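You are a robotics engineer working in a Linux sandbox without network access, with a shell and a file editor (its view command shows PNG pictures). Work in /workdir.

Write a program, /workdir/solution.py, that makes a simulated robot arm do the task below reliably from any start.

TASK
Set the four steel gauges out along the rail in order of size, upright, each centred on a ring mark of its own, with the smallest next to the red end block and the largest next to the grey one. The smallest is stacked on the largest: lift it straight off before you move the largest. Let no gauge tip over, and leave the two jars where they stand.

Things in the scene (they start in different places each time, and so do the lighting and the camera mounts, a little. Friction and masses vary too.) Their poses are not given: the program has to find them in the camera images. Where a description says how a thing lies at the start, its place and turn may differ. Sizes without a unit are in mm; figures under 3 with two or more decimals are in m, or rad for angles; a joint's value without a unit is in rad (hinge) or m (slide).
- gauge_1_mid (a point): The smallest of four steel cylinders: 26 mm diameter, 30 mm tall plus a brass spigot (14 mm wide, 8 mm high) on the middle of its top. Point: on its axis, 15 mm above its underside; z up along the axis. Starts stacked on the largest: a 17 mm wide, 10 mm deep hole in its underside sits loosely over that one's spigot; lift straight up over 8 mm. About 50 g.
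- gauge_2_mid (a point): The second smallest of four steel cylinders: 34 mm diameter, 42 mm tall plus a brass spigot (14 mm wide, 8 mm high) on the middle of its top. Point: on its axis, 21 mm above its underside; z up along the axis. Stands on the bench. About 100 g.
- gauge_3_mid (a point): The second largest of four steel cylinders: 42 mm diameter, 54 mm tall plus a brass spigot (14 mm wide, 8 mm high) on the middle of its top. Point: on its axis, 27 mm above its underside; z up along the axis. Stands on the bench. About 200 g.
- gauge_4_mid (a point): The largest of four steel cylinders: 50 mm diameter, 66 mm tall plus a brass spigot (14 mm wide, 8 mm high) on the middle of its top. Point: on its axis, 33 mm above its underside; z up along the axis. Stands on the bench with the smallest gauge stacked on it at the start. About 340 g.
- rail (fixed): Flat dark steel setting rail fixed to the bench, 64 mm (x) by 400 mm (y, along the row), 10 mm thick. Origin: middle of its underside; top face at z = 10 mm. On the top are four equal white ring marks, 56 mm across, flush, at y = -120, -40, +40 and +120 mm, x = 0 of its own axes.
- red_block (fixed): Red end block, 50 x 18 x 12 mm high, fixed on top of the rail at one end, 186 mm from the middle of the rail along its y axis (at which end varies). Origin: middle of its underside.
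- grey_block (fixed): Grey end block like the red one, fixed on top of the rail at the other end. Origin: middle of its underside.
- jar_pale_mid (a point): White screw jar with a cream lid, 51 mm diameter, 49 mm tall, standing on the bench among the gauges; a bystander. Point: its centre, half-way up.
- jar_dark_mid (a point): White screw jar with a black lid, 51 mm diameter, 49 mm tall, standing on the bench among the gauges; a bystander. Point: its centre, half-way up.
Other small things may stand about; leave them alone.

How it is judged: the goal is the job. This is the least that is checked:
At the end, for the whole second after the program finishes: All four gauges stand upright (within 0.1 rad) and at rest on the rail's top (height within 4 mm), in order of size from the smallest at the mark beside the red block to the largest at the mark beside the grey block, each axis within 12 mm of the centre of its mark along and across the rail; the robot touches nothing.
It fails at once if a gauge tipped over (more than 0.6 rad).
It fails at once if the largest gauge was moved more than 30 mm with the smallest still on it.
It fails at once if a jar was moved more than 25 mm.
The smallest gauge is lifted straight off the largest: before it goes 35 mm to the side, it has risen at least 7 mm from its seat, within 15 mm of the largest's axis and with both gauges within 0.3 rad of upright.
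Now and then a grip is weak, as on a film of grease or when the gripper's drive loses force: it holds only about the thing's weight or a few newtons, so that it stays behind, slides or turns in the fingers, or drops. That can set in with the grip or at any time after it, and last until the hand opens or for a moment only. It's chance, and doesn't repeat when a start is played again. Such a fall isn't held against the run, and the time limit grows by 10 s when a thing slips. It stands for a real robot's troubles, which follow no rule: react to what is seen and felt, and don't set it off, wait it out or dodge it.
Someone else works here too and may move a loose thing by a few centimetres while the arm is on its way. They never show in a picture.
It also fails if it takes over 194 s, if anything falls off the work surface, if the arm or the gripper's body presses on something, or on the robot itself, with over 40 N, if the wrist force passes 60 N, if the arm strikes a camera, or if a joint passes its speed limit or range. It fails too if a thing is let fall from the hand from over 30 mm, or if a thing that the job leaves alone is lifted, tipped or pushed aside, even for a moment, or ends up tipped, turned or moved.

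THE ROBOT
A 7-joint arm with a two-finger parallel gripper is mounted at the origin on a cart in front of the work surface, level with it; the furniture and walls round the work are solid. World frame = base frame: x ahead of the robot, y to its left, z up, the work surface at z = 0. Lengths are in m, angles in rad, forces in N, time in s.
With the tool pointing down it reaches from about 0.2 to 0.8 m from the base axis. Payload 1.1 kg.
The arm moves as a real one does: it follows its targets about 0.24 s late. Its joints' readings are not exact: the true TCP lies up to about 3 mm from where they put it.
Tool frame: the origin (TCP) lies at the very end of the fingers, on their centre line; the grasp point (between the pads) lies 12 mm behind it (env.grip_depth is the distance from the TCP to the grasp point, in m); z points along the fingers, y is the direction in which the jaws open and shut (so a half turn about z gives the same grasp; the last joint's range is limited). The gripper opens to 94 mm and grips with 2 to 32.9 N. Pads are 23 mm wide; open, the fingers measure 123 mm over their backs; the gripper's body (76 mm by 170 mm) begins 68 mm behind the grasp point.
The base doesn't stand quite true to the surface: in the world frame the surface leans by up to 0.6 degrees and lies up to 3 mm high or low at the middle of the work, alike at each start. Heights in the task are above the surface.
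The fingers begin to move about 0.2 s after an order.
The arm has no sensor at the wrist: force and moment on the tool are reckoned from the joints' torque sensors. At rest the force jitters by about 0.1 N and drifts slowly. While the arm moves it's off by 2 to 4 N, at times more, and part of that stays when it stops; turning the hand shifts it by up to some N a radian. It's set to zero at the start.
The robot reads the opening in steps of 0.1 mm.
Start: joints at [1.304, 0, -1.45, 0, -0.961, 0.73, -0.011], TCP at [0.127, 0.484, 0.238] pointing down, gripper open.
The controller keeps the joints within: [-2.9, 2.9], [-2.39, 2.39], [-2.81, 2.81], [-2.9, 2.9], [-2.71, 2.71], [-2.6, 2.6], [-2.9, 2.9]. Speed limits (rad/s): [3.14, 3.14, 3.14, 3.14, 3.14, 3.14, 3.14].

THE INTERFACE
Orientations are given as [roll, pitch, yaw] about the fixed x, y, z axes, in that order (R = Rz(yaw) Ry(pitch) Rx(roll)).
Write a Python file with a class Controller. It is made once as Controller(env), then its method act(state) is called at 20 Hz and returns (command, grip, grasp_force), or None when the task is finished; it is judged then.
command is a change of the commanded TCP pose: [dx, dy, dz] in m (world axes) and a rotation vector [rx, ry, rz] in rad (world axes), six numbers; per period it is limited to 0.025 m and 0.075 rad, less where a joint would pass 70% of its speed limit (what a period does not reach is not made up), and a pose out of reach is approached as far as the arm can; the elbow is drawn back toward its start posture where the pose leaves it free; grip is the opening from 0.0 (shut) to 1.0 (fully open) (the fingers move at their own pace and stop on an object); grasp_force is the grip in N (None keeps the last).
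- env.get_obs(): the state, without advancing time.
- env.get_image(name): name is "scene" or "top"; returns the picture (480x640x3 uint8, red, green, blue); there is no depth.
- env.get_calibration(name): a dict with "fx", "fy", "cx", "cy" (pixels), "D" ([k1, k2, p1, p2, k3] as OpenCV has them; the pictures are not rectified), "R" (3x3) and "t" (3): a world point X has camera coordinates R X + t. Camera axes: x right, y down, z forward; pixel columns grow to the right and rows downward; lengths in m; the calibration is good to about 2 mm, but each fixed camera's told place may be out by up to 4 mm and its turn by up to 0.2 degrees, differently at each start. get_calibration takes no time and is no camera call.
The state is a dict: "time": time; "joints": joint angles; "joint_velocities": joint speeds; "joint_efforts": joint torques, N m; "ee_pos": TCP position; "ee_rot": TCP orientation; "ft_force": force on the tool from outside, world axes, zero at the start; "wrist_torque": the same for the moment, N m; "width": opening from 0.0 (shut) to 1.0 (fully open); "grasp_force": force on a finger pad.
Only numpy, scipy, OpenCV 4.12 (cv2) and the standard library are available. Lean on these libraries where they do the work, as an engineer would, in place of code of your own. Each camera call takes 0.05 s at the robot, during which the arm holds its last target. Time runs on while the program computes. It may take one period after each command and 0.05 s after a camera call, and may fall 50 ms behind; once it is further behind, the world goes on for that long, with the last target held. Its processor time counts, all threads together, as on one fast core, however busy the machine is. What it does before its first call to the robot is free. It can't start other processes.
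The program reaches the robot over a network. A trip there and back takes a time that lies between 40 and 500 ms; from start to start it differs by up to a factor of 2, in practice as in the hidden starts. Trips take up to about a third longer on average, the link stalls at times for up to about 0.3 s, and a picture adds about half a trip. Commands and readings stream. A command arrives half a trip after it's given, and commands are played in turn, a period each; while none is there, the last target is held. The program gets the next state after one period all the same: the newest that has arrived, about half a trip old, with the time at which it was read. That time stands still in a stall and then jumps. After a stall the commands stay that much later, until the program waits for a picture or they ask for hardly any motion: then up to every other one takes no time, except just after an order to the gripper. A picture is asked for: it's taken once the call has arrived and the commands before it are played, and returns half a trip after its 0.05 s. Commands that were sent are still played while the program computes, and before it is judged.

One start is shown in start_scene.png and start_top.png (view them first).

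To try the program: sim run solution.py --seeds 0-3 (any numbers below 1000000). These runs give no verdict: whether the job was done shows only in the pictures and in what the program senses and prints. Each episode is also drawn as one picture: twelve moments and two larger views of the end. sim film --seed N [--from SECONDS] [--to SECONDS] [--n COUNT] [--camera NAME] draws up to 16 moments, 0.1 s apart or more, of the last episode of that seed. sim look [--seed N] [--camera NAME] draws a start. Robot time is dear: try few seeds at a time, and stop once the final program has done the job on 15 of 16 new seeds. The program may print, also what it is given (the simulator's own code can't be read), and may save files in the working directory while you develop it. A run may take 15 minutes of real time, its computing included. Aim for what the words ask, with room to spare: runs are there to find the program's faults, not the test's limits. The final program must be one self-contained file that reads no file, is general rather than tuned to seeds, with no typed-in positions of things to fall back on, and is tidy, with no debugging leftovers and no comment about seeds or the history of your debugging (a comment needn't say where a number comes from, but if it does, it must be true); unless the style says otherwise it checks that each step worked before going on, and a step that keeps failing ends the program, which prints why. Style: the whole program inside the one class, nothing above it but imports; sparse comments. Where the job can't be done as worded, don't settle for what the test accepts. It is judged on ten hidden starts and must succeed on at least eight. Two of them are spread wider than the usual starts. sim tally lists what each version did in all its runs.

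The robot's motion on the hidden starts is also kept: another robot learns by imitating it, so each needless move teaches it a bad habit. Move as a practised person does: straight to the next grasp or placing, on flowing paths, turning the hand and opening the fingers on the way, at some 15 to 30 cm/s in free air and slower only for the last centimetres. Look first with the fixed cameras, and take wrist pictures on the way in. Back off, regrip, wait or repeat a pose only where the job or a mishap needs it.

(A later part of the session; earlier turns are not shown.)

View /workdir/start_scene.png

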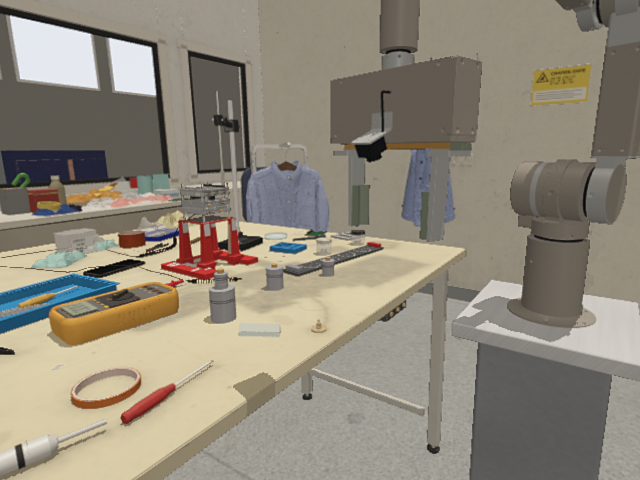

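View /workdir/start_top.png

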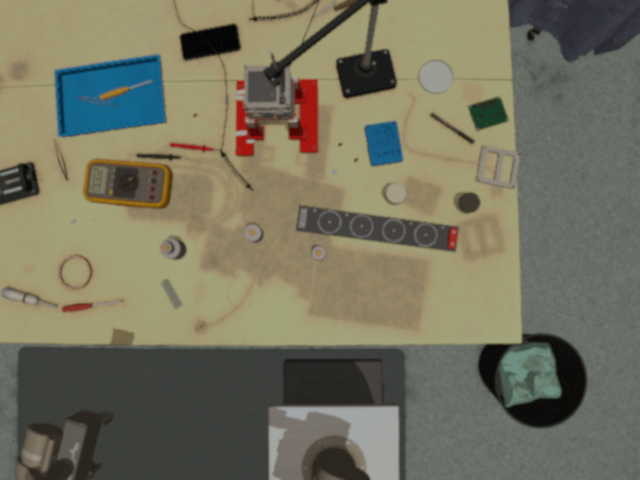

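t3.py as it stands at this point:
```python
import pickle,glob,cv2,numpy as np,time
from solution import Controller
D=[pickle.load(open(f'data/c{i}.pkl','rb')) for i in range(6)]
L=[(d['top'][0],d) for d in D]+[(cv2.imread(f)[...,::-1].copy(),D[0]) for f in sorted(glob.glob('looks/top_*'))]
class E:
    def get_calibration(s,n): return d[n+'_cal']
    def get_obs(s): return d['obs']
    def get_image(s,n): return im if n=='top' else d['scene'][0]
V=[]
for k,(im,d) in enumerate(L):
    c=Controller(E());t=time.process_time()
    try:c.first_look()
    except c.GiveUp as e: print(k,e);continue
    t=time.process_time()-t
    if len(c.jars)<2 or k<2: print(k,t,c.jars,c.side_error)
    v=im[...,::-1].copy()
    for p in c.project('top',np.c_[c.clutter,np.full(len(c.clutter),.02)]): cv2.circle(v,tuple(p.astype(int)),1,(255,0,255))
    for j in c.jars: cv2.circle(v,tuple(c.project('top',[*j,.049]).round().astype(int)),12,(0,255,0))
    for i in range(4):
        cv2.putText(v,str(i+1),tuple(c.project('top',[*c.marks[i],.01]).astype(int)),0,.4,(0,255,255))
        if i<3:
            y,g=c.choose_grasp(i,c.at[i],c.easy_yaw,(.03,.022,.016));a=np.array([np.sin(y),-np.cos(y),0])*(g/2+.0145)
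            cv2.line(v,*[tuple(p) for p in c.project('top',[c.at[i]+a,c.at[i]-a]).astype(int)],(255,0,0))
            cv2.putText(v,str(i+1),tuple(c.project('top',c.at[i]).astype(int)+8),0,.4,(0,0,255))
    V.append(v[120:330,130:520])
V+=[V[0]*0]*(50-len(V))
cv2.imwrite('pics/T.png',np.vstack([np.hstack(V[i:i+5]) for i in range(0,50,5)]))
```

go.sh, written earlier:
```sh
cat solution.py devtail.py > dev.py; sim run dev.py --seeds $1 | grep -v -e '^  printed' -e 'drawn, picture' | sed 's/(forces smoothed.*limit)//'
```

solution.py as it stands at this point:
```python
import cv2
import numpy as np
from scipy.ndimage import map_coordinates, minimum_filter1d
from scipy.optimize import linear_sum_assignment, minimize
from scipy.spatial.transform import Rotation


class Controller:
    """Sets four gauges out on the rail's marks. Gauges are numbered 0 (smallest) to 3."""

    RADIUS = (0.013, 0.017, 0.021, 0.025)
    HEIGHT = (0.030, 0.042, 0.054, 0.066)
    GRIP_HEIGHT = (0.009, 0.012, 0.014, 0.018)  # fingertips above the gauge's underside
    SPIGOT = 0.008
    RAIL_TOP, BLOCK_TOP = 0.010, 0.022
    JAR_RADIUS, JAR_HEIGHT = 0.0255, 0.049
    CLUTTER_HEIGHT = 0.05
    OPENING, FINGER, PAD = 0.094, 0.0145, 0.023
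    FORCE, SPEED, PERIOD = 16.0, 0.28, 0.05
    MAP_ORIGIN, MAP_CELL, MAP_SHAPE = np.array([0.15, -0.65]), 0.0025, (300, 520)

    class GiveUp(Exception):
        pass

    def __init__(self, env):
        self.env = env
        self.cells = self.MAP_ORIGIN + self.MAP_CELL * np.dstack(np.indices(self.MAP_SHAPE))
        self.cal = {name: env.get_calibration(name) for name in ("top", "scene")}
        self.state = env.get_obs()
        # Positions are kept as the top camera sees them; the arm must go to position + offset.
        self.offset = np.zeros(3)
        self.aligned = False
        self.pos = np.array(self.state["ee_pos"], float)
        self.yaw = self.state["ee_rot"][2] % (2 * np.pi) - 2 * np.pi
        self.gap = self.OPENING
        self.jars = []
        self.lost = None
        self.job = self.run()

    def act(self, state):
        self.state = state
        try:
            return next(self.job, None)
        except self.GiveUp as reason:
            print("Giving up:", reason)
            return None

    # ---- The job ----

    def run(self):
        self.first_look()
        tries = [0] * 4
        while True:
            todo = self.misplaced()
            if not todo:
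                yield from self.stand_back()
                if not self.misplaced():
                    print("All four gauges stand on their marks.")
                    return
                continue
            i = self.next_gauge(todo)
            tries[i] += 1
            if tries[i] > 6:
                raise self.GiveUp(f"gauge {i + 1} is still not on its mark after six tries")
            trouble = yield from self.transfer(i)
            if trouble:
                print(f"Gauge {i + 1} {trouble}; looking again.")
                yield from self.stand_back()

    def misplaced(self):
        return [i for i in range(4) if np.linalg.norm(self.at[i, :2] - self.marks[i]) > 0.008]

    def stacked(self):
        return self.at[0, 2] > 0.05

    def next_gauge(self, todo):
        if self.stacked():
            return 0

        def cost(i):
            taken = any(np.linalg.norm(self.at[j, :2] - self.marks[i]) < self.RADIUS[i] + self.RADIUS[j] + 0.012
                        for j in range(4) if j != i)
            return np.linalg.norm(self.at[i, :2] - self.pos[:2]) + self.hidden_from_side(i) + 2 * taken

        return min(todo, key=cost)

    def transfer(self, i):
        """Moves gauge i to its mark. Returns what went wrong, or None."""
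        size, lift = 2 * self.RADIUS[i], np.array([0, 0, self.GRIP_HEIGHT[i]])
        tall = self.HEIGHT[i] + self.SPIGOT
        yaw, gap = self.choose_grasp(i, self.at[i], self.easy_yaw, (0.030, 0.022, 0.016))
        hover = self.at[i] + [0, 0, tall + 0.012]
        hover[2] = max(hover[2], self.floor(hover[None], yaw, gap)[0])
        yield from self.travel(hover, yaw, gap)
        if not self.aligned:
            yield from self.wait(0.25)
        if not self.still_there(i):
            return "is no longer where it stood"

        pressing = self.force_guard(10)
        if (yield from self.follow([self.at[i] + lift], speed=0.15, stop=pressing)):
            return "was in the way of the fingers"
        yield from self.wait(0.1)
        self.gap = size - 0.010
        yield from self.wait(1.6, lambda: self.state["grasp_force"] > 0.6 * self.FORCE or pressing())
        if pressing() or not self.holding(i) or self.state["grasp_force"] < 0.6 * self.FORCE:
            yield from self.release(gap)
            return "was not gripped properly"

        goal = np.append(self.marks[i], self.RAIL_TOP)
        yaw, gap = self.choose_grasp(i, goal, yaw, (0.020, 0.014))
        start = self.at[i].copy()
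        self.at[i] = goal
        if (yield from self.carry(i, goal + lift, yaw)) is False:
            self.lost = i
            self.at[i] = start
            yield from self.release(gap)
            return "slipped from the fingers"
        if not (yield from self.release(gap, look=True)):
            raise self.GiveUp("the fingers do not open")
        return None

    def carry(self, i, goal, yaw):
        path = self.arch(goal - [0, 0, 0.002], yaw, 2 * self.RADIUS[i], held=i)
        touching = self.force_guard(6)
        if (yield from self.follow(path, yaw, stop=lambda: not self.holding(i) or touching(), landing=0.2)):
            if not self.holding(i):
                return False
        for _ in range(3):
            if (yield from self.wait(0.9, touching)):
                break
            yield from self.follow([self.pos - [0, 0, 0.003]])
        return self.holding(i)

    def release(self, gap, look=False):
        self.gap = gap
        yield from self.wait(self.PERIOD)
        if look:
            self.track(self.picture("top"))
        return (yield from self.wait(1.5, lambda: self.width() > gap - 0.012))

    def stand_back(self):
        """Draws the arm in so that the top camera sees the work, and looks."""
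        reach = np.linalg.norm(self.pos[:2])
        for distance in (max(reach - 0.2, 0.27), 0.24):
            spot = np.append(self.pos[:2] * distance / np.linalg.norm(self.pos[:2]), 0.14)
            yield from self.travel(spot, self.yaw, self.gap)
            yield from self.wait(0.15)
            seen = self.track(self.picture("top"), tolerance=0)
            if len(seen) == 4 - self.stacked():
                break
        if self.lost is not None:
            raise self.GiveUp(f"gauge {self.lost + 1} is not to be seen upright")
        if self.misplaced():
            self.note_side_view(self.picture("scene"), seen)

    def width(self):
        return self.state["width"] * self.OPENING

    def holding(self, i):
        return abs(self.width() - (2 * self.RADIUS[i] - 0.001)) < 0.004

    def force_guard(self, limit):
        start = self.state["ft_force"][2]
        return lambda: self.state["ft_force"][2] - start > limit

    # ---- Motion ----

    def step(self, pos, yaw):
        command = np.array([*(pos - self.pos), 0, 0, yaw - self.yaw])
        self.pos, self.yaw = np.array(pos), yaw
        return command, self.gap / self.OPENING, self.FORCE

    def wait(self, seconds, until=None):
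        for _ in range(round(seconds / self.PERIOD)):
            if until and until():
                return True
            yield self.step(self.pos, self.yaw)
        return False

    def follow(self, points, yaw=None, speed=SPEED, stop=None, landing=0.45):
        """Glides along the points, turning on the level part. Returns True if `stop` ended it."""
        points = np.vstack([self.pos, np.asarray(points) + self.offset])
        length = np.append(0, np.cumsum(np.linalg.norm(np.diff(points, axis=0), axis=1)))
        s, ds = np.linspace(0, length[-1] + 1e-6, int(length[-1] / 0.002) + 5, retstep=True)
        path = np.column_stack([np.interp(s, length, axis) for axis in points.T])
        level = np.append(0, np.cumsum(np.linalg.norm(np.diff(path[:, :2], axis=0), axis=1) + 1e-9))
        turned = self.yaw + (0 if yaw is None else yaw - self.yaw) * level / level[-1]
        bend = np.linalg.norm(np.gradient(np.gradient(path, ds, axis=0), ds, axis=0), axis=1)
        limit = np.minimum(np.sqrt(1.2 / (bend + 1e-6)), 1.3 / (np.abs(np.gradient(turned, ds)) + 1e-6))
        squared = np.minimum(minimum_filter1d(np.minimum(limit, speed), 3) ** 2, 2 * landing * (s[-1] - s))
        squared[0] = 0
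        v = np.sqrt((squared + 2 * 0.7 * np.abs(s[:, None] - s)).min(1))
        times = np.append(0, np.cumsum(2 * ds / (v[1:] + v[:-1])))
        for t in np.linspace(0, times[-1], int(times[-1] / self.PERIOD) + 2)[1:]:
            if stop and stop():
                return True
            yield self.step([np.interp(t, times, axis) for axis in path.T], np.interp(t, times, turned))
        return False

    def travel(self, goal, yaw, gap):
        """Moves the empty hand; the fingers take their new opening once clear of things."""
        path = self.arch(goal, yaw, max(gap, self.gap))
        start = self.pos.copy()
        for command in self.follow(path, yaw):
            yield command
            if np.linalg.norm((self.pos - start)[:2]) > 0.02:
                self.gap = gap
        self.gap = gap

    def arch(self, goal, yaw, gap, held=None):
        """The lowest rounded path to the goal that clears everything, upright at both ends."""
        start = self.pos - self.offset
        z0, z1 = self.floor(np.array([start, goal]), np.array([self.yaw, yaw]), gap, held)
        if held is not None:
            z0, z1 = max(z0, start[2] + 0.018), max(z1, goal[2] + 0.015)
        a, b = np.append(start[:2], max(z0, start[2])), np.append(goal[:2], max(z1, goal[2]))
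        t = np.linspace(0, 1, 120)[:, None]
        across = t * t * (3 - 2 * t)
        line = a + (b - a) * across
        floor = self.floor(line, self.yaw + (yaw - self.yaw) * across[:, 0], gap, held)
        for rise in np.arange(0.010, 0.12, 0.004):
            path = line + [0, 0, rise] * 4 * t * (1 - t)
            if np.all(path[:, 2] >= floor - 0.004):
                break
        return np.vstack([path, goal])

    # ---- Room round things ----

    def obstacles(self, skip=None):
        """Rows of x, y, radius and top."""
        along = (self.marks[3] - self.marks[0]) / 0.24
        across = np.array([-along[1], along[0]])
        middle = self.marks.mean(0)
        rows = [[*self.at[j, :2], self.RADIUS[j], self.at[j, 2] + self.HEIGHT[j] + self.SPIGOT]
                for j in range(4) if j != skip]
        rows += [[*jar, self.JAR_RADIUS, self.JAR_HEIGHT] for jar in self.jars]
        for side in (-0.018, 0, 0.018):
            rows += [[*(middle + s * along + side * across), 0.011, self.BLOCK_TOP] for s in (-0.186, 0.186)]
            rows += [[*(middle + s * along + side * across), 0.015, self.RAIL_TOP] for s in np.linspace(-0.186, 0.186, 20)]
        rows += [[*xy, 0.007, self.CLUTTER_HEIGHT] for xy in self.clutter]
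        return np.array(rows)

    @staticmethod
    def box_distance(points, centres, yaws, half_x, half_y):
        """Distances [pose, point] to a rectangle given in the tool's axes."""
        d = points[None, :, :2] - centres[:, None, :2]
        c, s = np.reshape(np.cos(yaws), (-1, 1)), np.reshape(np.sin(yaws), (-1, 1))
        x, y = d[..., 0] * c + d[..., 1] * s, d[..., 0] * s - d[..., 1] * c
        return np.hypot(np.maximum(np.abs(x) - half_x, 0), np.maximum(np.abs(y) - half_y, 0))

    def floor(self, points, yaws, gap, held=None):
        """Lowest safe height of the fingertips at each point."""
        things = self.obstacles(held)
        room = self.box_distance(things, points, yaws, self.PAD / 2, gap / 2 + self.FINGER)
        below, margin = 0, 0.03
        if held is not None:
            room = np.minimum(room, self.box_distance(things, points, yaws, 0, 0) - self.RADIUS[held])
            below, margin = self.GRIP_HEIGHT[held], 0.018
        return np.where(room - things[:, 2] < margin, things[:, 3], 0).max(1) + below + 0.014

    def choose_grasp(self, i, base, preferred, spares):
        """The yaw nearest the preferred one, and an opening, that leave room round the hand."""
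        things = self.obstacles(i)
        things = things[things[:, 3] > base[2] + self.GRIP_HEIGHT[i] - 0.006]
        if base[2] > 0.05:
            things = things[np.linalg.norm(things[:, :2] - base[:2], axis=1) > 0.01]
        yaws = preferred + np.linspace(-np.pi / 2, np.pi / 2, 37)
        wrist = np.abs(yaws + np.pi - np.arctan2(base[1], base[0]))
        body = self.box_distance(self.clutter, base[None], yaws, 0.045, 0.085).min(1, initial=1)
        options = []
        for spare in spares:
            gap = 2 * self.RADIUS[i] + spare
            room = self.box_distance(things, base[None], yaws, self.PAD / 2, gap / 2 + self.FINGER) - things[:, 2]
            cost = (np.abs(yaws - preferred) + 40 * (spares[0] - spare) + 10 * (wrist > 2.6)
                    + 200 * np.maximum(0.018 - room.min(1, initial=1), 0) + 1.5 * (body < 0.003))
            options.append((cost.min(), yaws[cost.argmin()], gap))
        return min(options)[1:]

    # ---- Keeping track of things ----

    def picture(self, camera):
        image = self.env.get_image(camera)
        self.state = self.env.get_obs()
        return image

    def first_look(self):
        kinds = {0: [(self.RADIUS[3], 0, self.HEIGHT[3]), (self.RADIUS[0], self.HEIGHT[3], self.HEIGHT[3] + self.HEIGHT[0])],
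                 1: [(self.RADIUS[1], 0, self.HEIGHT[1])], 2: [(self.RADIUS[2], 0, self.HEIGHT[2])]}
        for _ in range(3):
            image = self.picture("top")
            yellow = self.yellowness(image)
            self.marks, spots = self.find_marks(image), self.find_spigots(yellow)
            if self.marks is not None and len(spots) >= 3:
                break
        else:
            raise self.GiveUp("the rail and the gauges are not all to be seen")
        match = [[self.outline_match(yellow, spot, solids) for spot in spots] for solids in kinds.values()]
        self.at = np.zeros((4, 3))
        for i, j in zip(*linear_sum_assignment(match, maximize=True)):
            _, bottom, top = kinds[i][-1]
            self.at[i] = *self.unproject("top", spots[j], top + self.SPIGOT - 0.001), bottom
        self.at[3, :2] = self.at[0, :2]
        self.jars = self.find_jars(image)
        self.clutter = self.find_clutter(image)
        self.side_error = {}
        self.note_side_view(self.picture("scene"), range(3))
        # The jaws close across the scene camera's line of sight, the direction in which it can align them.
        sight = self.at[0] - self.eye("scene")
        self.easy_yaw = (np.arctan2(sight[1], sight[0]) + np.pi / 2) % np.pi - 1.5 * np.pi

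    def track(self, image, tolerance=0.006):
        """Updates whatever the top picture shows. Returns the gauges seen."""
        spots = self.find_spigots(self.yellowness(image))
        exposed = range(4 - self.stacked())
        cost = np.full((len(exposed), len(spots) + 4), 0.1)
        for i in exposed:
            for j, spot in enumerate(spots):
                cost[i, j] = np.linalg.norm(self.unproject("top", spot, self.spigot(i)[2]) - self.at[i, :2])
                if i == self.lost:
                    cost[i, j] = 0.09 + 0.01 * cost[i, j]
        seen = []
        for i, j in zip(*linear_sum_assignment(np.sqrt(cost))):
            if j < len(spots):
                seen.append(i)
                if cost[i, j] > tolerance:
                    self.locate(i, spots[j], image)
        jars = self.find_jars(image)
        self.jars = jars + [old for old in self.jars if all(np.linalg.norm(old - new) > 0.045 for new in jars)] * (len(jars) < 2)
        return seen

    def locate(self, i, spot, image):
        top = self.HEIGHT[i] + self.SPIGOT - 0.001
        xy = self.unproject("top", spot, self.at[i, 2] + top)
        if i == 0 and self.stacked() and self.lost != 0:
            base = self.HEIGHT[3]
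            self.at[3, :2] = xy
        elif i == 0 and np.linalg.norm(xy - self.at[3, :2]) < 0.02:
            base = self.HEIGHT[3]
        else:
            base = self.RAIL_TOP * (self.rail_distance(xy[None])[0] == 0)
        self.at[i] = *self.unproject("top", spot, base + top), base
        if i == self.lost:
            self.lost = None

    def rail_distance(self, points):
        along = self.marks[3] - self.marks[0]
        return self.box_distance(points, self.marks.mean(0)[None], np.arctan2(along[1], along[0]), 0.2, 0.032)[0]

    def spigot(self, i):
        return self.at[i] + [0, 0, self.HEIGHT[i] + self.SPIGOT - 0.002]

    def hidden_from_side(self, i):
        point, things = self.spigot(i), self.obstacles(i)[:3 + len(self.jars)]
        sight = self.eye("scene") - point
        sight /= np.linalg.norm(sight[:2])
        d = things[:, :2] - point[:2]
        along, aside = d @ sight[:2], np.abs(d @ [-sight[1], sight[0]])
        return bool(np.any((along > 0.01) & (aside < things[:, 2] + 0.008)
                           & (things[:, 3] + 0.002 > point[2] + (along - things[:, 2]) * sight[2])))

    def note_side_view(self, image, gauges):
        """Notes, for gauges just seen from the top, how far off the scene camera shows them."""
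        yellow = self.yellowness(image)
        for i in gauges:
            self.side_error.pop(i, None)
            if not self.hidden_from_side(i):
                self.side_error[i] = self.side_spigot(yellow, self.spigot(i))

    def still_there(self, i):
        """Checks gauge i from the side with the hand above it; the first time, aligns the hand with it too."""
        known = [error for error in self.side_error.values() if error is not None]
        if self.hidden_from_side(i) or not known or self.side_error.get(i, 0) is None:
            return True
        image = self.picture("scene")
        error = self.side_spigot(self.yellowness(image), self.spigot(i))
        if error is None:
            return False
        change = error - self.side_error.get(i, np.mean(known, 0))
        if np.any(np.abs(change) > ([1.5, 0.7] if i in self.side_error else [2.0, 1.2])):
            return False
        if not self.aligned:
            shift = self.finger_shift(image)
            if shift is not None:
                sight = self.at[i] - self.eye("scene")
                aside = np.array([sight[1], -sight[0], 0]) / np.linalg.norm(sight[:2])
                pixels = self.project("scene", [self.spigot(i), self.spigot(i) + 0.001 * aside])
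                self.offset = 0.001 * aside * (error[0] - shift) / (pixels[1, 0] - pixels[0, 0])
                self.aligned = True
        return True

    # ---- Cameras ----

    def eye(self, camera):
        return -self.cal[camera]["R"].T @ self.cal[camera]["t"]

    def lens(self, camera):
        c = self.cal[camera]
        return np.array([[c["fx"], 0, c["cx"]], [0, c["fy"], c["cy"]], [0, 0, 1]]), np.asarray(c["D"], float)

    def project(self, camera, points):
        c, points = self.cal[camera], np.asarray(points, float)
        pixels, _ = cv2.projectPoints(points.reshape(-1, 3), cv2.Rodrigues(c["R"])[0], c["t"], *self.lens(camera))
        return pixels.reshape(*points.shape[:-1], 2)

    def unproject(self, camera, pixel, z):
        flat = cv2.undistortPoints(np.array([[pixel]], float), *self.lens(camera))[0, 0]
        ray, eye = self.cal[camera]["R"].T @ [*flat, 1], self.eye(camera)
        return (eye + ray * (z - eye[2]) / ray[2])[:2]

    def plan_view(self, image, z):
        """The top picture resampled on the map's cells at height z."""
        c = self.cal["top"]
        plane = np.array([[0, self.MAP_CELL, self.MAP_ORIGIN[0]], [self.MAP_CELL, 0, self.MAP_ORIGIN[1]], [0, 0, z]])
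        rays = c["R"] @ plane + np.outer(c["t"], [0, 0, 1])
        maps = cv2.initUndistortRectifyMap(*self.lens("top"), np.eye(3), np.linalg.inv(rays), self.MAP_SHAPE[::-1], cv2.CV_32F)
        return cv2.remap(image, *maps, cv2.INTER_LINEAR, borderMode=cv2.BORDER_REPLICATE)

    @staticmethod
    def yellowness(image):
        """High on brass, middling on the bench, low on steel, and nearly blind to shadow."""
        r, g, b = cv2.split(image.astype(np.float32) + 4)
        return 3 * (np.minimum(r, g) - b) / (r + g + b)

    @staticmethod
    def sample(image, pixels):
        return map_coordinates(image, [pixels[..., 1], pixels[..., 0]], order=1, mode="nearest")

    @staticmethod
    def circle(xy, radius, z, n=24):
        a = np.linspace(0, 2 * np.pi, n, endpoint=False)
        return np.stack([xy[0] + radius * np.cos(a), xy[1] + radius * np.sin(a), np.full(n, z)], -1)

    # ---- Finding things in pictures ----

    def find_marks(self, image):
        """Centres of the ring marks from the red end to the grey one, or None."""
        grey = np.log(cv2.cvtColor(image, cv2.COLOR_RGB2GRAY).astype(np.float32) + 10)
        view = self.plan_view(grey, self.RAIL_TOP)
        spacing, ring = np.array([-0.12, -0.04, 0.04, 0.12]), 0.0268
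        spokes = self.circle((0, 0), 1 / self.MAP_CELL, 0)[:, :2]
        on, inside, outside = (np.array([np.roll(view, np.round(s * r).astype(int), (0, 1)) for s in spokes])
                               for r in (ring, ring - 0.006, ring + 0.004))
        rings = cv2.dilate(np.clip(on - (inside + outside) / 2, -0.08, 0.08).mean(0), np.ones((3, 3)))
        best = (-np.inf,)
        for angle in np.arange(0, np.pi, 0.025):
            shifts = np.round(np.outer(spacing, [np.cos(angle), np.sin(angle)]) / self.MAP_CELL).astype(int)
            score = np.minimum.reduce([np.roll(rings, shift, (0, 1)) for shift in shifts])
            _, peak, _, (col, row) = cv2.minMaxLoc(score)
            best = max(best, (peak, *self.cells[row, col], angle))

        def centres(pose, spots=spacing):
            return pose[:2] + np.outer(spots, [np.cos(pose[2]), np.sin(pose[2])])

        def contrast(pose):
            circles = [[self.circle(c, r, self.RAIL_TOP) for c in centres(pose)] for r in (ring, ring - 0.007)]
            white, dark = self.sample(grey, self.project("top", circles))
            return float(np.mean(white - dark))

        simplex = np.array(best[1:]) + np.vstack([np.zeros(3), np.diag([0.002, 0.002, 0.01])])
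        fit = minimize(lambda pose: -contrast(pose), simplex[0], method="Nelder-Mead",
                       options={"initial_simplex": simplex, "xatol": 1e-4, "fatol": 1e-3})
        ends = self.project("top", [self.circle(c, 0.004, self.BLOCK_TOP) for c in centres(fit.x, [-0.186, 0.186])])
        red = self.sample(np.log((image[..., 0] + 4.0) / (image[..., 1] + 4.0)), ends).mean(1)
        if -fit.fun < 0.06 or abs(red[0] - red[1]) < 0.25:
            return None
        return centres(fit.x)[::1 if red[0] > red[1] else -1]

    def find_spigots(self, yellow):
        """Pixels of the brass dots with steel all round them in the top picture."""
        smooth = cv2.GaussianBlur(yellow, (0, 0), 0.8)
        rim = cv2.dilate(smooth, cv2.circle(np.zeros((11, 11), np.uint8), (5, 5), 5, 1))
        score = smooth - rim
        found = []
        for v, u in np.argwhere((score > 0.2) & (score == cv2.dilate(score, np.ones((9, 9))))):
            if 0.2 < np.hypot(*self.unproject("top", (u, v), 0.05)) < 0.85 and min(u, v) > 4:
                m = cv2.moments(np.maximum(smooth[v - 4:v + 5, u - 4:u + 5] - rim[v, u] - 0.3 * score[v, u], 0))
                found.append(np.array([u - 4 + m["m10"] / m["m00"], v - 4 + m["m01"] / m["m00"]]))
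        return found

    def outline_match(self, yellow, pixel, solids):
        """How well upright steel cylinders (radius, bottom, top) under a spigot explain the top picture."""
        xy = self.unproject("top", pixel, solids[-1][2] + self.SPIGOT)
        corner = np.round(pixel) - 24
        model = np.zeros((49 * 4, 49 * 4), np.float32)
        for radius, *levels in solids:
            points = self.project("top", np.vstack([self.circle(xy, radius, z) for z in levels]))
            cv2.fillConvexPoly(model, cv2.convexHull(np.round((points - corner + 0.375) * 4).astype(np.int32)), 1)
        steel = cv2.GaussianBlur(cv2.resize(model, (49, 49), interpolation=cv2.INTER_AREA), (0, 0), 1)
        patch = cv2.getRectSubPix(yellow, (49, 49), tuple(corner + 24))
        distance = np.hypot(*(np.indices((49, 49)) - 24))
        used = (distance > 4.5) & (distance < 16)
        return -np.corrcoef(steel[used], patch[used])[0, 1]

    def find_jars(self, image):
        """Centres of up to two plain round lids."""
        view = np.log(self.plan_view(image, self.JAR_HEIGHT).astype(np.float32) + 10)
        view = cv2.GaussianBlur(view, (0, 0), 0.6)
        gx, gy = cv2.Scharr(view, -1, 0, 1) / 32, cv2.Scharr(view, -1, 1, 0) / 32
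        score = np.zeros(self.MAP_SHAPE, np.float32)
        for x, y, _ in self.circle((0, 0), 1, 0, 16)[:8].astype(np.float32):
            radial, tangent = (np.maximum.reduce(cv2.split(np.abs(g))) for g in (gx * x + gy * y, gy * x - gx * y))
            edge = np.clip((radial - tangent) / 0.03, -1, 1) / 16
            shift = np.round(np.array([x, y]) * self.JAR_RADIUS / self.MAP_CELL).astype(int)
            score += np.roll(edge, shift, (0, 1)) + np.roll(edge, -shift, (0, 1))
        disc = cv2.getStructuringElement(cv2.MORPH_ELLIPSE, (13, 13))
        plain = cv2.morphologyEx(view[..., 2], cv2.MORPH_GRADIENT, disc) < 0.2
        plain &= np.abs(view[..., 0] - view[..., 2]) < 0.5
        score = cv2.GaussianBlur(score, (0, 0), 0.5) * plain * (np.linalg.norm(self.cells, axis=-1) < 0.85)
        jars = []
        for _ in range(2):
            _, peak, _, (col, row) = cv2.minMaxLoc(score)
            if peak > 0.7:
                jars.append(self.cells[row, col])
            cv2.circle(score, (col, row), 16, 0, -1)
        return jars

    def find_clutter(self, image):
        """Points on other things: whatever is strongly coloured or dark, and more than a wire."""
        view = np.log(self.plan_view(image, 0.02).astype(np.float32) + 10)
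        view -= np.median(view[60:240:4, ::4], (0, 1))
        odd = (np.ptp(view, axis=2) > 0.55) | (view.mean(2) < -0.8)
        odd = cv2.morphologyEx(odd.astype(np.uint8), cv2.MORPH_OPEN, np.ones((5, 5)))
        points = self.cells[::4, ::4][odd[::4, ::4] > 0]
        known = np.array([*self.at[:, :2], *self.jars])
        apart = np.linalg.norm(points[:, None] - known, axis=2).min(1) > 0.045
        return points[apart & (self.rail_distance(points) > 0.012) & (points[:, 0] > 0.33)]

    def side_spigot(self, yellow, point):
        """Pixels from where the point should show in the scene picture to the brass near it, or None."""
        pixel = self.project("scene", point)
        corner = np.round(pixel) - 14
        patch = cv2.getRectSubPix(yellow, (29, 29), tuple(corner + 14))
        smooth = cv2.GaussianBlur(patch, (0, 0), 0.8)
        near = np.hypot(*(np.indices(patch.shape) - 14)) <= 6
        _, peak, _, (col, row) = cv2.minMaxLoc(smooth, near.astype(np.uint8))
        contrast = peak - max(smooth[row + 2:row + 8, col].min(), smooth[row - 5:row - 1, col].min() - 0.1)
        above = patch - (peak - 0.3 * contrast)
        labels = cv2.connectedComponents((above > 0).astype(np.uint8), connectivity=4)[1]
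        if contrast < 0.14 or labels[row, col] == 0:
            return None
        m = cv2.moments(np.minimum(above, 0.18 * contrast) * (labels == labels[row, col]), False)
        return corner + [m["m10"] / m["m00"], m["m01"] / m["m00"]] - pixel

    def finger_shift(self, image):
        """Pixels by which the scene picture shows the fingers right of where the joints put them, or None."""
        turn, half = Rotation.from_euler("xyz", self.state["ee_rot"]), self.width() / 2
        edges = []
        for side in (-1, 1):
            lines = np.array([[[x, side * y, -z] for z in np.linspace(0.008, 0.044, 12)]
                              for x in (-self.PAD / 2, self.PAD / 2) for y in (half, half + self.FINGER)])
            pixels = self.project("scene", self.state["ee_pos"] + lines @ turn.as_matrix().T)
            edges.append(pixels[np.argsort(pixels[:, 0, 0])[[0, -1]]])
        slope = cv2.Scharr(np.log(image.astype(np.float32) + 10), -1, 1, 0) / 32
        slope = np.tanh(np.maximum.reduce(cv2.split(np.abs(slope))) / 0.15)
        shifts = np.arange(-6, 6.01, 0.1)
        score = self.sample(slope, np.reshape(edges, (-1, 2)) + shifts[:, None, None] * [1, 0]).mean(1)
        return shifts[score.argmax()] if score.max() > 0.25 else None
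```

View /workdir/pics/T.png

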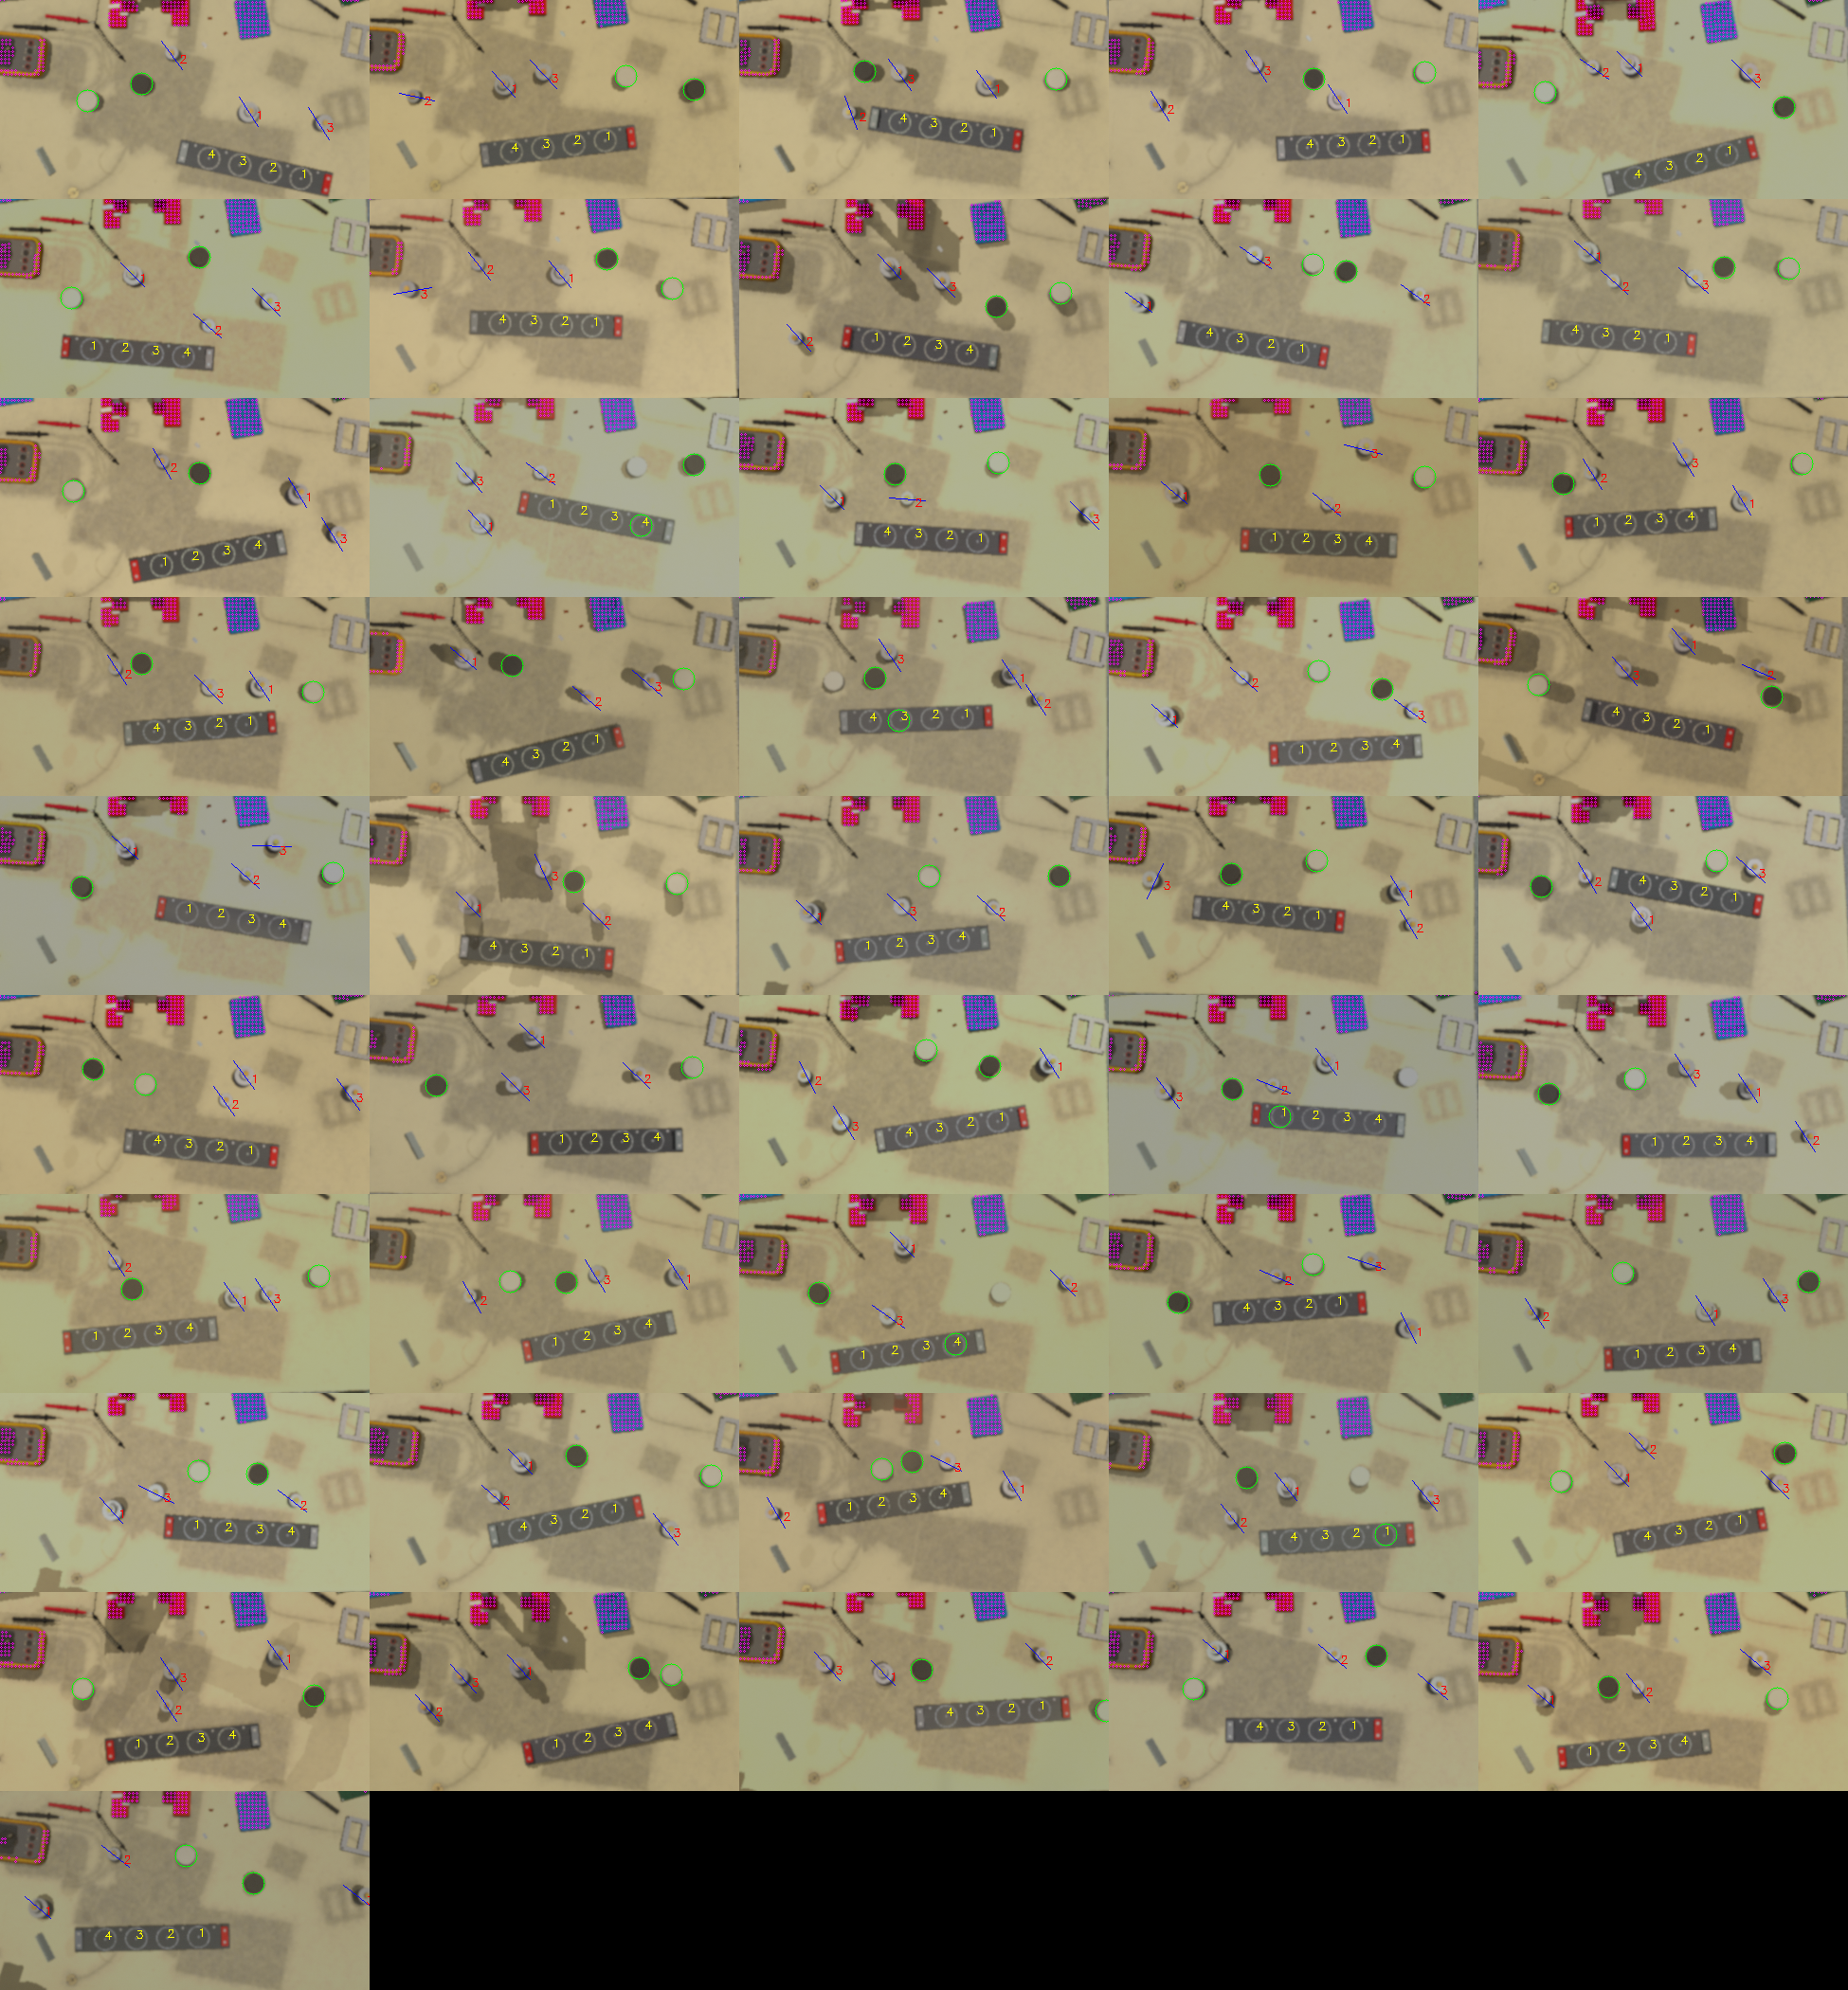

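```bash
cd /workdir; python3 - <<'E'
s=open('solution.py').read()
s=s.replace("* plain * (np.linalg.norm(self.cells, axis=-1) < 0.85)","* plain * self.bench")
s=s.replace("""        self.jars = self.find_jars(image)
        self.clutter""","""        off_rail = self.rail_distance(self.cells.reshape(-1, 2)).reshape(self.MAP_SHAPE) > 0.01
        self.bench = off_rail & (np.linalg.norm(self.cells, axis=-1) < 0.85)
        self.jars = self.find_jars(image)
        self.clutter""")
open('solution.py','w').write(s)
E
python3 t3.py; bash go.sh 2-7
```

```text
0 0.17178562799999986 [array([0.6225, 0.1525]), array([0.58  , 0.2875])] {0: array([2.67862465, 1.41899339]), 1: array([2.73248274, 0.69440106]), 2: array([2.42604309, 1.89125493])}
1 0.11752893200000014 [array([ 0.5725, -0.325 ]), array([ 0.6075, -0.155 ])] {0: array([-0.0392873 ,  1.18126569]), 1: array([0.31041186, 0.61046934]), 2: array([-0.11193992,  1.05036128])}
seed 2: stopped at 0.70 s: the program stopped with an error, or used up its computing time (0.7 s, 0.18 s of it while the program computed)
  peaks : {'wrist_N': 0.03, 'joint_speed': 0.0}
    Traceback (most recent call last):
      File "/workdir/dev.py", line 576, in act
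        c=super().act(state)
      File "/workdir/dev.py", line 43, in act
        return next(self.job, None)
      File "/workdir/dev.py", line 65, in run
        trouble = yield from self.transfer(i)
                  ^^^^^^^^^^^^^^^^^^^^^^^^^^^
      File "/workdir/dev.py", line 588, in transfer
        r=yield from super().transfer(i)
          ^^^^^^^^^^^^^^^^^^^^^^^^^^^^^^
      File "/workdir/dev.py", line 94, in transfer
        yield from self.travel(hover, yaw, gap)
      File "/workdir/dev.py", line 203, in travel
        path = self.arch(goal, yaw, max(gap, self.gap))
      File "/workdir/dev.py", line 223, in arch
        path = line + [0, 0, rise] * 4 * t * (1 - t)
               ~~~~~^~~~~~~~~~~~~~~~~~~~~~~~~~~~~~~~
    ValueError: operands could not be broadcast together with shapes (120,3) (120,12) 
    data/r_38712_46.pkl
seed 3: stopped at 0.67 s: the program stopped with an error, or used up its computing time (0.67 s, 0.19 s of it while the program computed)
  peaks : {'wrist_N': 0.03, 'joint_speed': 0.0}
    Traceback (most recent call last):
      File "/workdir/dev.py", line 576, in act
        c=super().act(state)
      File "/workdir/dev.py", line 43, in act
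        return next(self.job, None)
      File "/workdir/dev.py", line 65, in run
        trouble = yield from self.transfer(i)
                  ^^^^^^^^^^^^^^^^^^^^^^^^^^^
      File "/workdir/dev.py", line 588, in transfer
        r=yield from super().transfer(i)
          ^^^^^^^^^^^^^^^^^^^^^^^^^^^^^^
      File "/workdir/dev.py", line 94, in transfer
        yield from self.travel(hover, yaw, gap)
      File "/workdir/dev.py", line 203, in travel
        path = self.arch(goal, yaw, max(gap, self.gap))
      File "/workdir/dev.py", line 223, in arch
        path = line + [0, 0, rise] * 4 * t * (1 - t)
               ~~~~~^~~~~~~~~~~~~~~~~~~~~~~~~~~~~~~~
    ValueError: operands could not be broadcast together with shapes (120,3) (120,12) 
    data/r_30734_335.pkl
seed 4: stopped at 0.64 s: the program stopped with an error, or used up its computing time (0.64 s, 0.2 s of it while the program computed)
  peaks : {'wrist_N': 0.03, 'joint_speed': 0.0}
    Traceback (most recent call last):
      File "/workdir/dev.py", line 576, in act
        c=super().act(state)
      File "/workdir/dev.py", line 43, in act
        return next(self.job, None)
      File "/workdir/dev.py", line 65, in run
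        trouble = yield from self.transfer(i)
                  ^^^^^^^^^^^^^^^^^^^^^^^^^^^
      File "/workdir/dev.py", line 588, in transfer
        r=yield from super().transfer(i)
          ^^^^^^^^^^^^^^^^^^^^^^^^^^^^^^
      File "/workdir/dev.py", line 94, in transfer
        yield from self.travel(hover, yaw, gap)
      File "/workdir/dev.py", line 203, in travel
        path = self.arch(goal, yaw, max(gap, self.gap))
      File "/workdir/dev.py", line 223, in arch
        path = line + [0, 0, rise] * 4 * t * (1 - t)
               ~~~~~^~~~~~~~~~~~~~~~~~~~~~~~~~~~~~~~
    ValueError: operands could not be broadcast together with shapes (120,3) (120,12) 
    data/r_30389_217.pkl
seed 5: stopped at 0.63 s: the program stopped with an error, or used up its computing time (0.63 s, 0.14 s of it while the program computed)
  peaks : {'wrist_N': 0.03, 'joint_speed': 0.0}
    Traceback (most recent call last):
      File "/workdir/dev.py", line 576, in act
        c=super().act(state)
      File "/workdir/dev.py", line 43, in act
        return next(self.job, None)
      File "/workdir/dev.py", line 65, in run
        trouble = yield from self.transfer(i)
                  ^^^^^^^^^^^^^^^^^^^^^^^^^^^
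      File "/workdir/dev.py", line 588, in transfer
        r=yield from super().transfer(i)
          ^^^^^^^^^^^^^^^^^^^^^^^^^^^^^^
      File "/workdir/dev.py", line 94, in transfer
        yield from self.travel(hover, yaw, gap)
      File "/workdir/dev.py", line 203, in travel
        path = self.arch(goal, yaw, max(gap, self.gap))
      File "/workdir/dev.py", line 223, in arch
        path = line + [0, 0, rise] * 4 * t * (1 - t)
               ~~~~~^~~~~~~~~~~~~~~~~~~~~~~~~~~~~~~~
    ValueError: operands could not be broadcast together with shapes (120,3) (120,12) 
    data/r_29873_405.pkl
seed 6: stopped at 0.79 s: the program stopped with an error, or used up its computing time (0.79 s, 0.13 s of it while the program computed)
  peaks : {'wrist_N': 0.03, 'joint_speed': 0.0}
    Traceback (most recent call last):
      File "/workdir/dev.py", line 576, in act
        c=super().act(state)
      File "/workdir/dev.py", line 43, in act
        return next(self.job, None)
      File "/workdir/dev.py", line 65, in run
        trouble = yield from self.transfer(i)
                  ^^^^^^^^^^^^^^^^^^^^^^^^^^^
      File "/workdir/dev.py", line 588, in transfer
        r=yield from super().transfer(i)
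          ^^^^^^^^^^^^^^^^^^^^^^^^^^^^^^
      File "/workdir/dev.py", line 94, in transfer
        yield from self.travel(hover, yaw, gap)
      File "/workdir/dev.py", line 203, in travel
        path = self.arch(goal, yaw, max(gap, self.gap))
      File "/workdir/dev.py", line 223, in arch
        path = line + [0, 0, rise] * 4 * t * (1 - t)
               ~~~~~^~~~~~~~~~~~~~~~~~~~~~~~~~~~~~~~
    ValueError: operands could not be broadcast together with shapes (120,3) (120,12) 
    data/r_706_867.pkl
seed 7: stopped at 0.62 s: the program stopped with an error, or used up its computing time (0.62 s, 0.12 s of it while the program computed)
  peaks : {'wrist_N': 0.03, 'joint_speed': 0.0}
    Traceback (most recent call last):
      File "/workdir/dev.py", line 576, in act
        c=super().act(state)
      File "/workdir/dev.py", line 43, in act
        return next(self.job, None)
      File "/workdir/dev.py", line 65, in run
        trouble = yield from self.transfer(i)
                  ^^^^^^^^^^^^^^^^^^^^^^^^^^^
      File "/workdir/dev.py", line 588, in transfer
        r=yield from super().transfer(i)
          ^^^^^^^^^^^^^^^^^^^^^^^^^^^^^^
      File "/workdir/dev.py", line 94, in transfer
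        yield from self.travel(hover, yaw, gap)
      File "/workdir/dev.py", line 203, in travel
        path = self.arch(goal, yaw, max(gap, self.gap))
      File "/workdir/dev.py", line 223, in arch
        path = line + [0, 0, rise] * 4 * t * (1 - t)
               ~~~~~^~~~~~~~~~~~~~~~~~~~~~~~~~~~~~~~
    ValueError: operands could not be broadcast together with shapes (120,3) (120,12) 
    data/r_7214_865.pkl
6 run
```

```bash
cd /workdir; python3 - <<'E'
s=open('solution.py').read()
a=s.index("        a, b = np.append(start[:2]");b=s.index("    # ---- Room round")
s=s[:a]+'''        a, b = np.append(start[:2], max(z0, start[2])), np.append(goal[:2], max(z1, goal[2]))
        t = np.linspace(0, 1, 25)[:, None]
        for rise in np.arange(0.015, 0.12, 0.005):
            up = np.array([0, 0, rise])
            over_a, over_b = a + up * (start[2] < z0 + rise), b + up
            shoulder = (over_b - over_a) * min(0.5, 0.05 / (np.linalg.norm(over_b - over_a) + 1e-6))
            path = np.vstack([(1 - t) ** 2 * a + 2 * t * (1 - t) * over_a + t ** 2 * (over_a + shoulder),
                              np.linspace(over_a + shoulder, over_b - shoulder, 50),
                              (1 - t) ** 2 * (over_b - shoulder) + 2 * t * (1 - t) * over_b + t ** 2 * b])
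            done = np.linalg.norm(path[:, :2] - a[:2], axis=1) / (np.linalg.norm((b - a)[:2]) + 1e-6)
            if np.all(path[:, 2] >= self.floor(path, self.yaw + (yaw - self.yaw) * done, gap, held) - 0.004):
                break
        return np.vstack([path, goal])

'''+s[b:]
open('solution.py','w').write(s)
E
cat > mock.py <<'E'
import pickle,numpy as np,time
from solution import Controller
d=pickle.load(open('data/c0.pkl','rb'));o=dict(d['obs'])
class E:
    def get_calibration(s,n): return d[n+'_cal']
    def get_obs(s): return o
    def get_image(s,n): return d[n][0]
c=Controller(E());c.track=lambda *a,**k:[0,1,2,3];c.still_there=lambda i:True
mx=0
for n in range(3000):
    t=time.process_time();r=c.act(o);t=time.process_time()-t
    if t>.03:print('slow',n,t)
    if r is None:break
    assert np.linalg.norm(r[0][:3])<.025 and abs(r[0][5])<.075
    i=[i for i in range(4) if abs(c.gap-2*c.RADIUS[i]+.01)<1e-6]
    o['width']=(c.gap+.009*bool(i))/.094;o['grasp_force']=16*bool(i)
    o['ft_force']=np.array([0,0,10.*(bool(i) and c.pos[2]<c.GRIP_HEIGHT[i[0]]+.009)])
print(n/20)
E
python3 mock.py && bash go.sh 2-5
```

```text
slow 0 0.174032505
slow 332 0.03691186400000013
slow 499 0.03196867299999995
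All four gauges stand on their marks.
32.75
seed 2: ran (72.08 s, 0.18 s of it while the program computed)
  peaks : {'wrist_N': 35.87, 'joint_speed': 0.26}; upsets: ['gauge_2 was moved 19 mm at 13.7 s']
    data/r_38712_415.pkl
    9.1 MOVED 3 [ 599.21 -128.4     0.  ] [6.5  4.28 0.  ]
    15.0 MOVED 0 [ 471.24 -140.05   10.  ] [9.21 4.62 0.  ]
    15.0 MOVED 1 [541.95 223.17   0.  ] [16.71 -9.23  0.  ]
    21.7 MOVED 3 [514.42  96.04  10.  ] [8.2  5.09 0.  ]
    27.6 MOVED 2 [500.03  17.34  10.  ] [12.88  6.1   0.  ]
    32.6 MOVED 3 [514.42  96.04  10.  ] [13.98  6.6   0.  ]
    37.6 MOVED 2 [500.03  17.34  10.  ] [8.41 5.45 0.  ]
    39.2 trouble 2 is no longer where it stood
    Gauge 3 is no longer where it stood; looking again.
    40.9 MOVED 3 [514.42  96.04  10.  ] [7.95 5.67 0.  ]
    50.9 MOVED 2 [500.03  17.34  10.  ] [8.24 5.73 0.  ]
    55.7 MOVED 3 [514.42  96.04  10.  ] [8.49 5.53 0.  ]
    60.7 MOVED 2 [500.03  17.34  10.  ] [8.5  5.27 0.  ]
    65.5 MOVED 3 [514.42  96.04  10.  ] [8.48 5.77 0.  ]
    70.5 MOVED 2 [500.03  17.34  10.  ] [8.49 5.4  0.  ]
    Giving up: gauge 3 is still not on its mark after six tries
    70.6 final err mm [9.  4.2] [ 73.  275.3] [8.5 5.4] [0. 0.] offset [5.45 3.65] q7 -0.01 1.17
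seed 3: ran (37.16 s, 0.18 s of it while the program computed)
  peaks : {'wrist_N': 35.95, 'joint_speed': 0.36}; upsets: ['gauge_2 was moved 25 mm at 16.3 s']
    data/r_30734_66.pkl
    22.0 MOVED 1 [556.72 384.23   0.  ] [-12.57  21.21   0.  ]
    All four gauges stand on their marks.
    35.8 final err mm [-0.4  0.4] [3.3 2.8] [ 1.2 -0.2] [2.5 0.1] offset [1.48 0.96] q7 -0.01 1.63
seed 4: ran (34.33 s, 0.19 s of it while the program computed)
  peaks : {'wrist_N': 38.55, 'joint_speed': 0.27}
    data/r_30389_425.pkl
    30.8 MOVED 3 [399.03  99.05  10.  ] [4.07 5.27 0.  ]
    All four gauges stand on their marks.
    33.0 final err mm [0.5 4.4] [2.1 3.8] [4.1 1.2] [4.1 5.3] offset [3.81 3.49] q7 -0.01 1.07
seed 5: ran (37.95 s, 0.17 s of it while the program computed)
  peaks : {'wrist_N': 10.32, 'joint_speed': 0.27}
    data/r_29873_736.pkl
    5.8 WEAK carry 0 force 0.0 width 22.8 24.6
    6.3 trouble 0 slipped from the fingers
    Gauge 1 slipped from the fingers; looking again.
    All four gauges stand on their marks.
    36.6 final err mm [2.3 1.2] [3.4 0.3] [3.6 0.2] [0.8 2.3] offset [1.18 1.09] q7 -0.01 1.36
4 run
```

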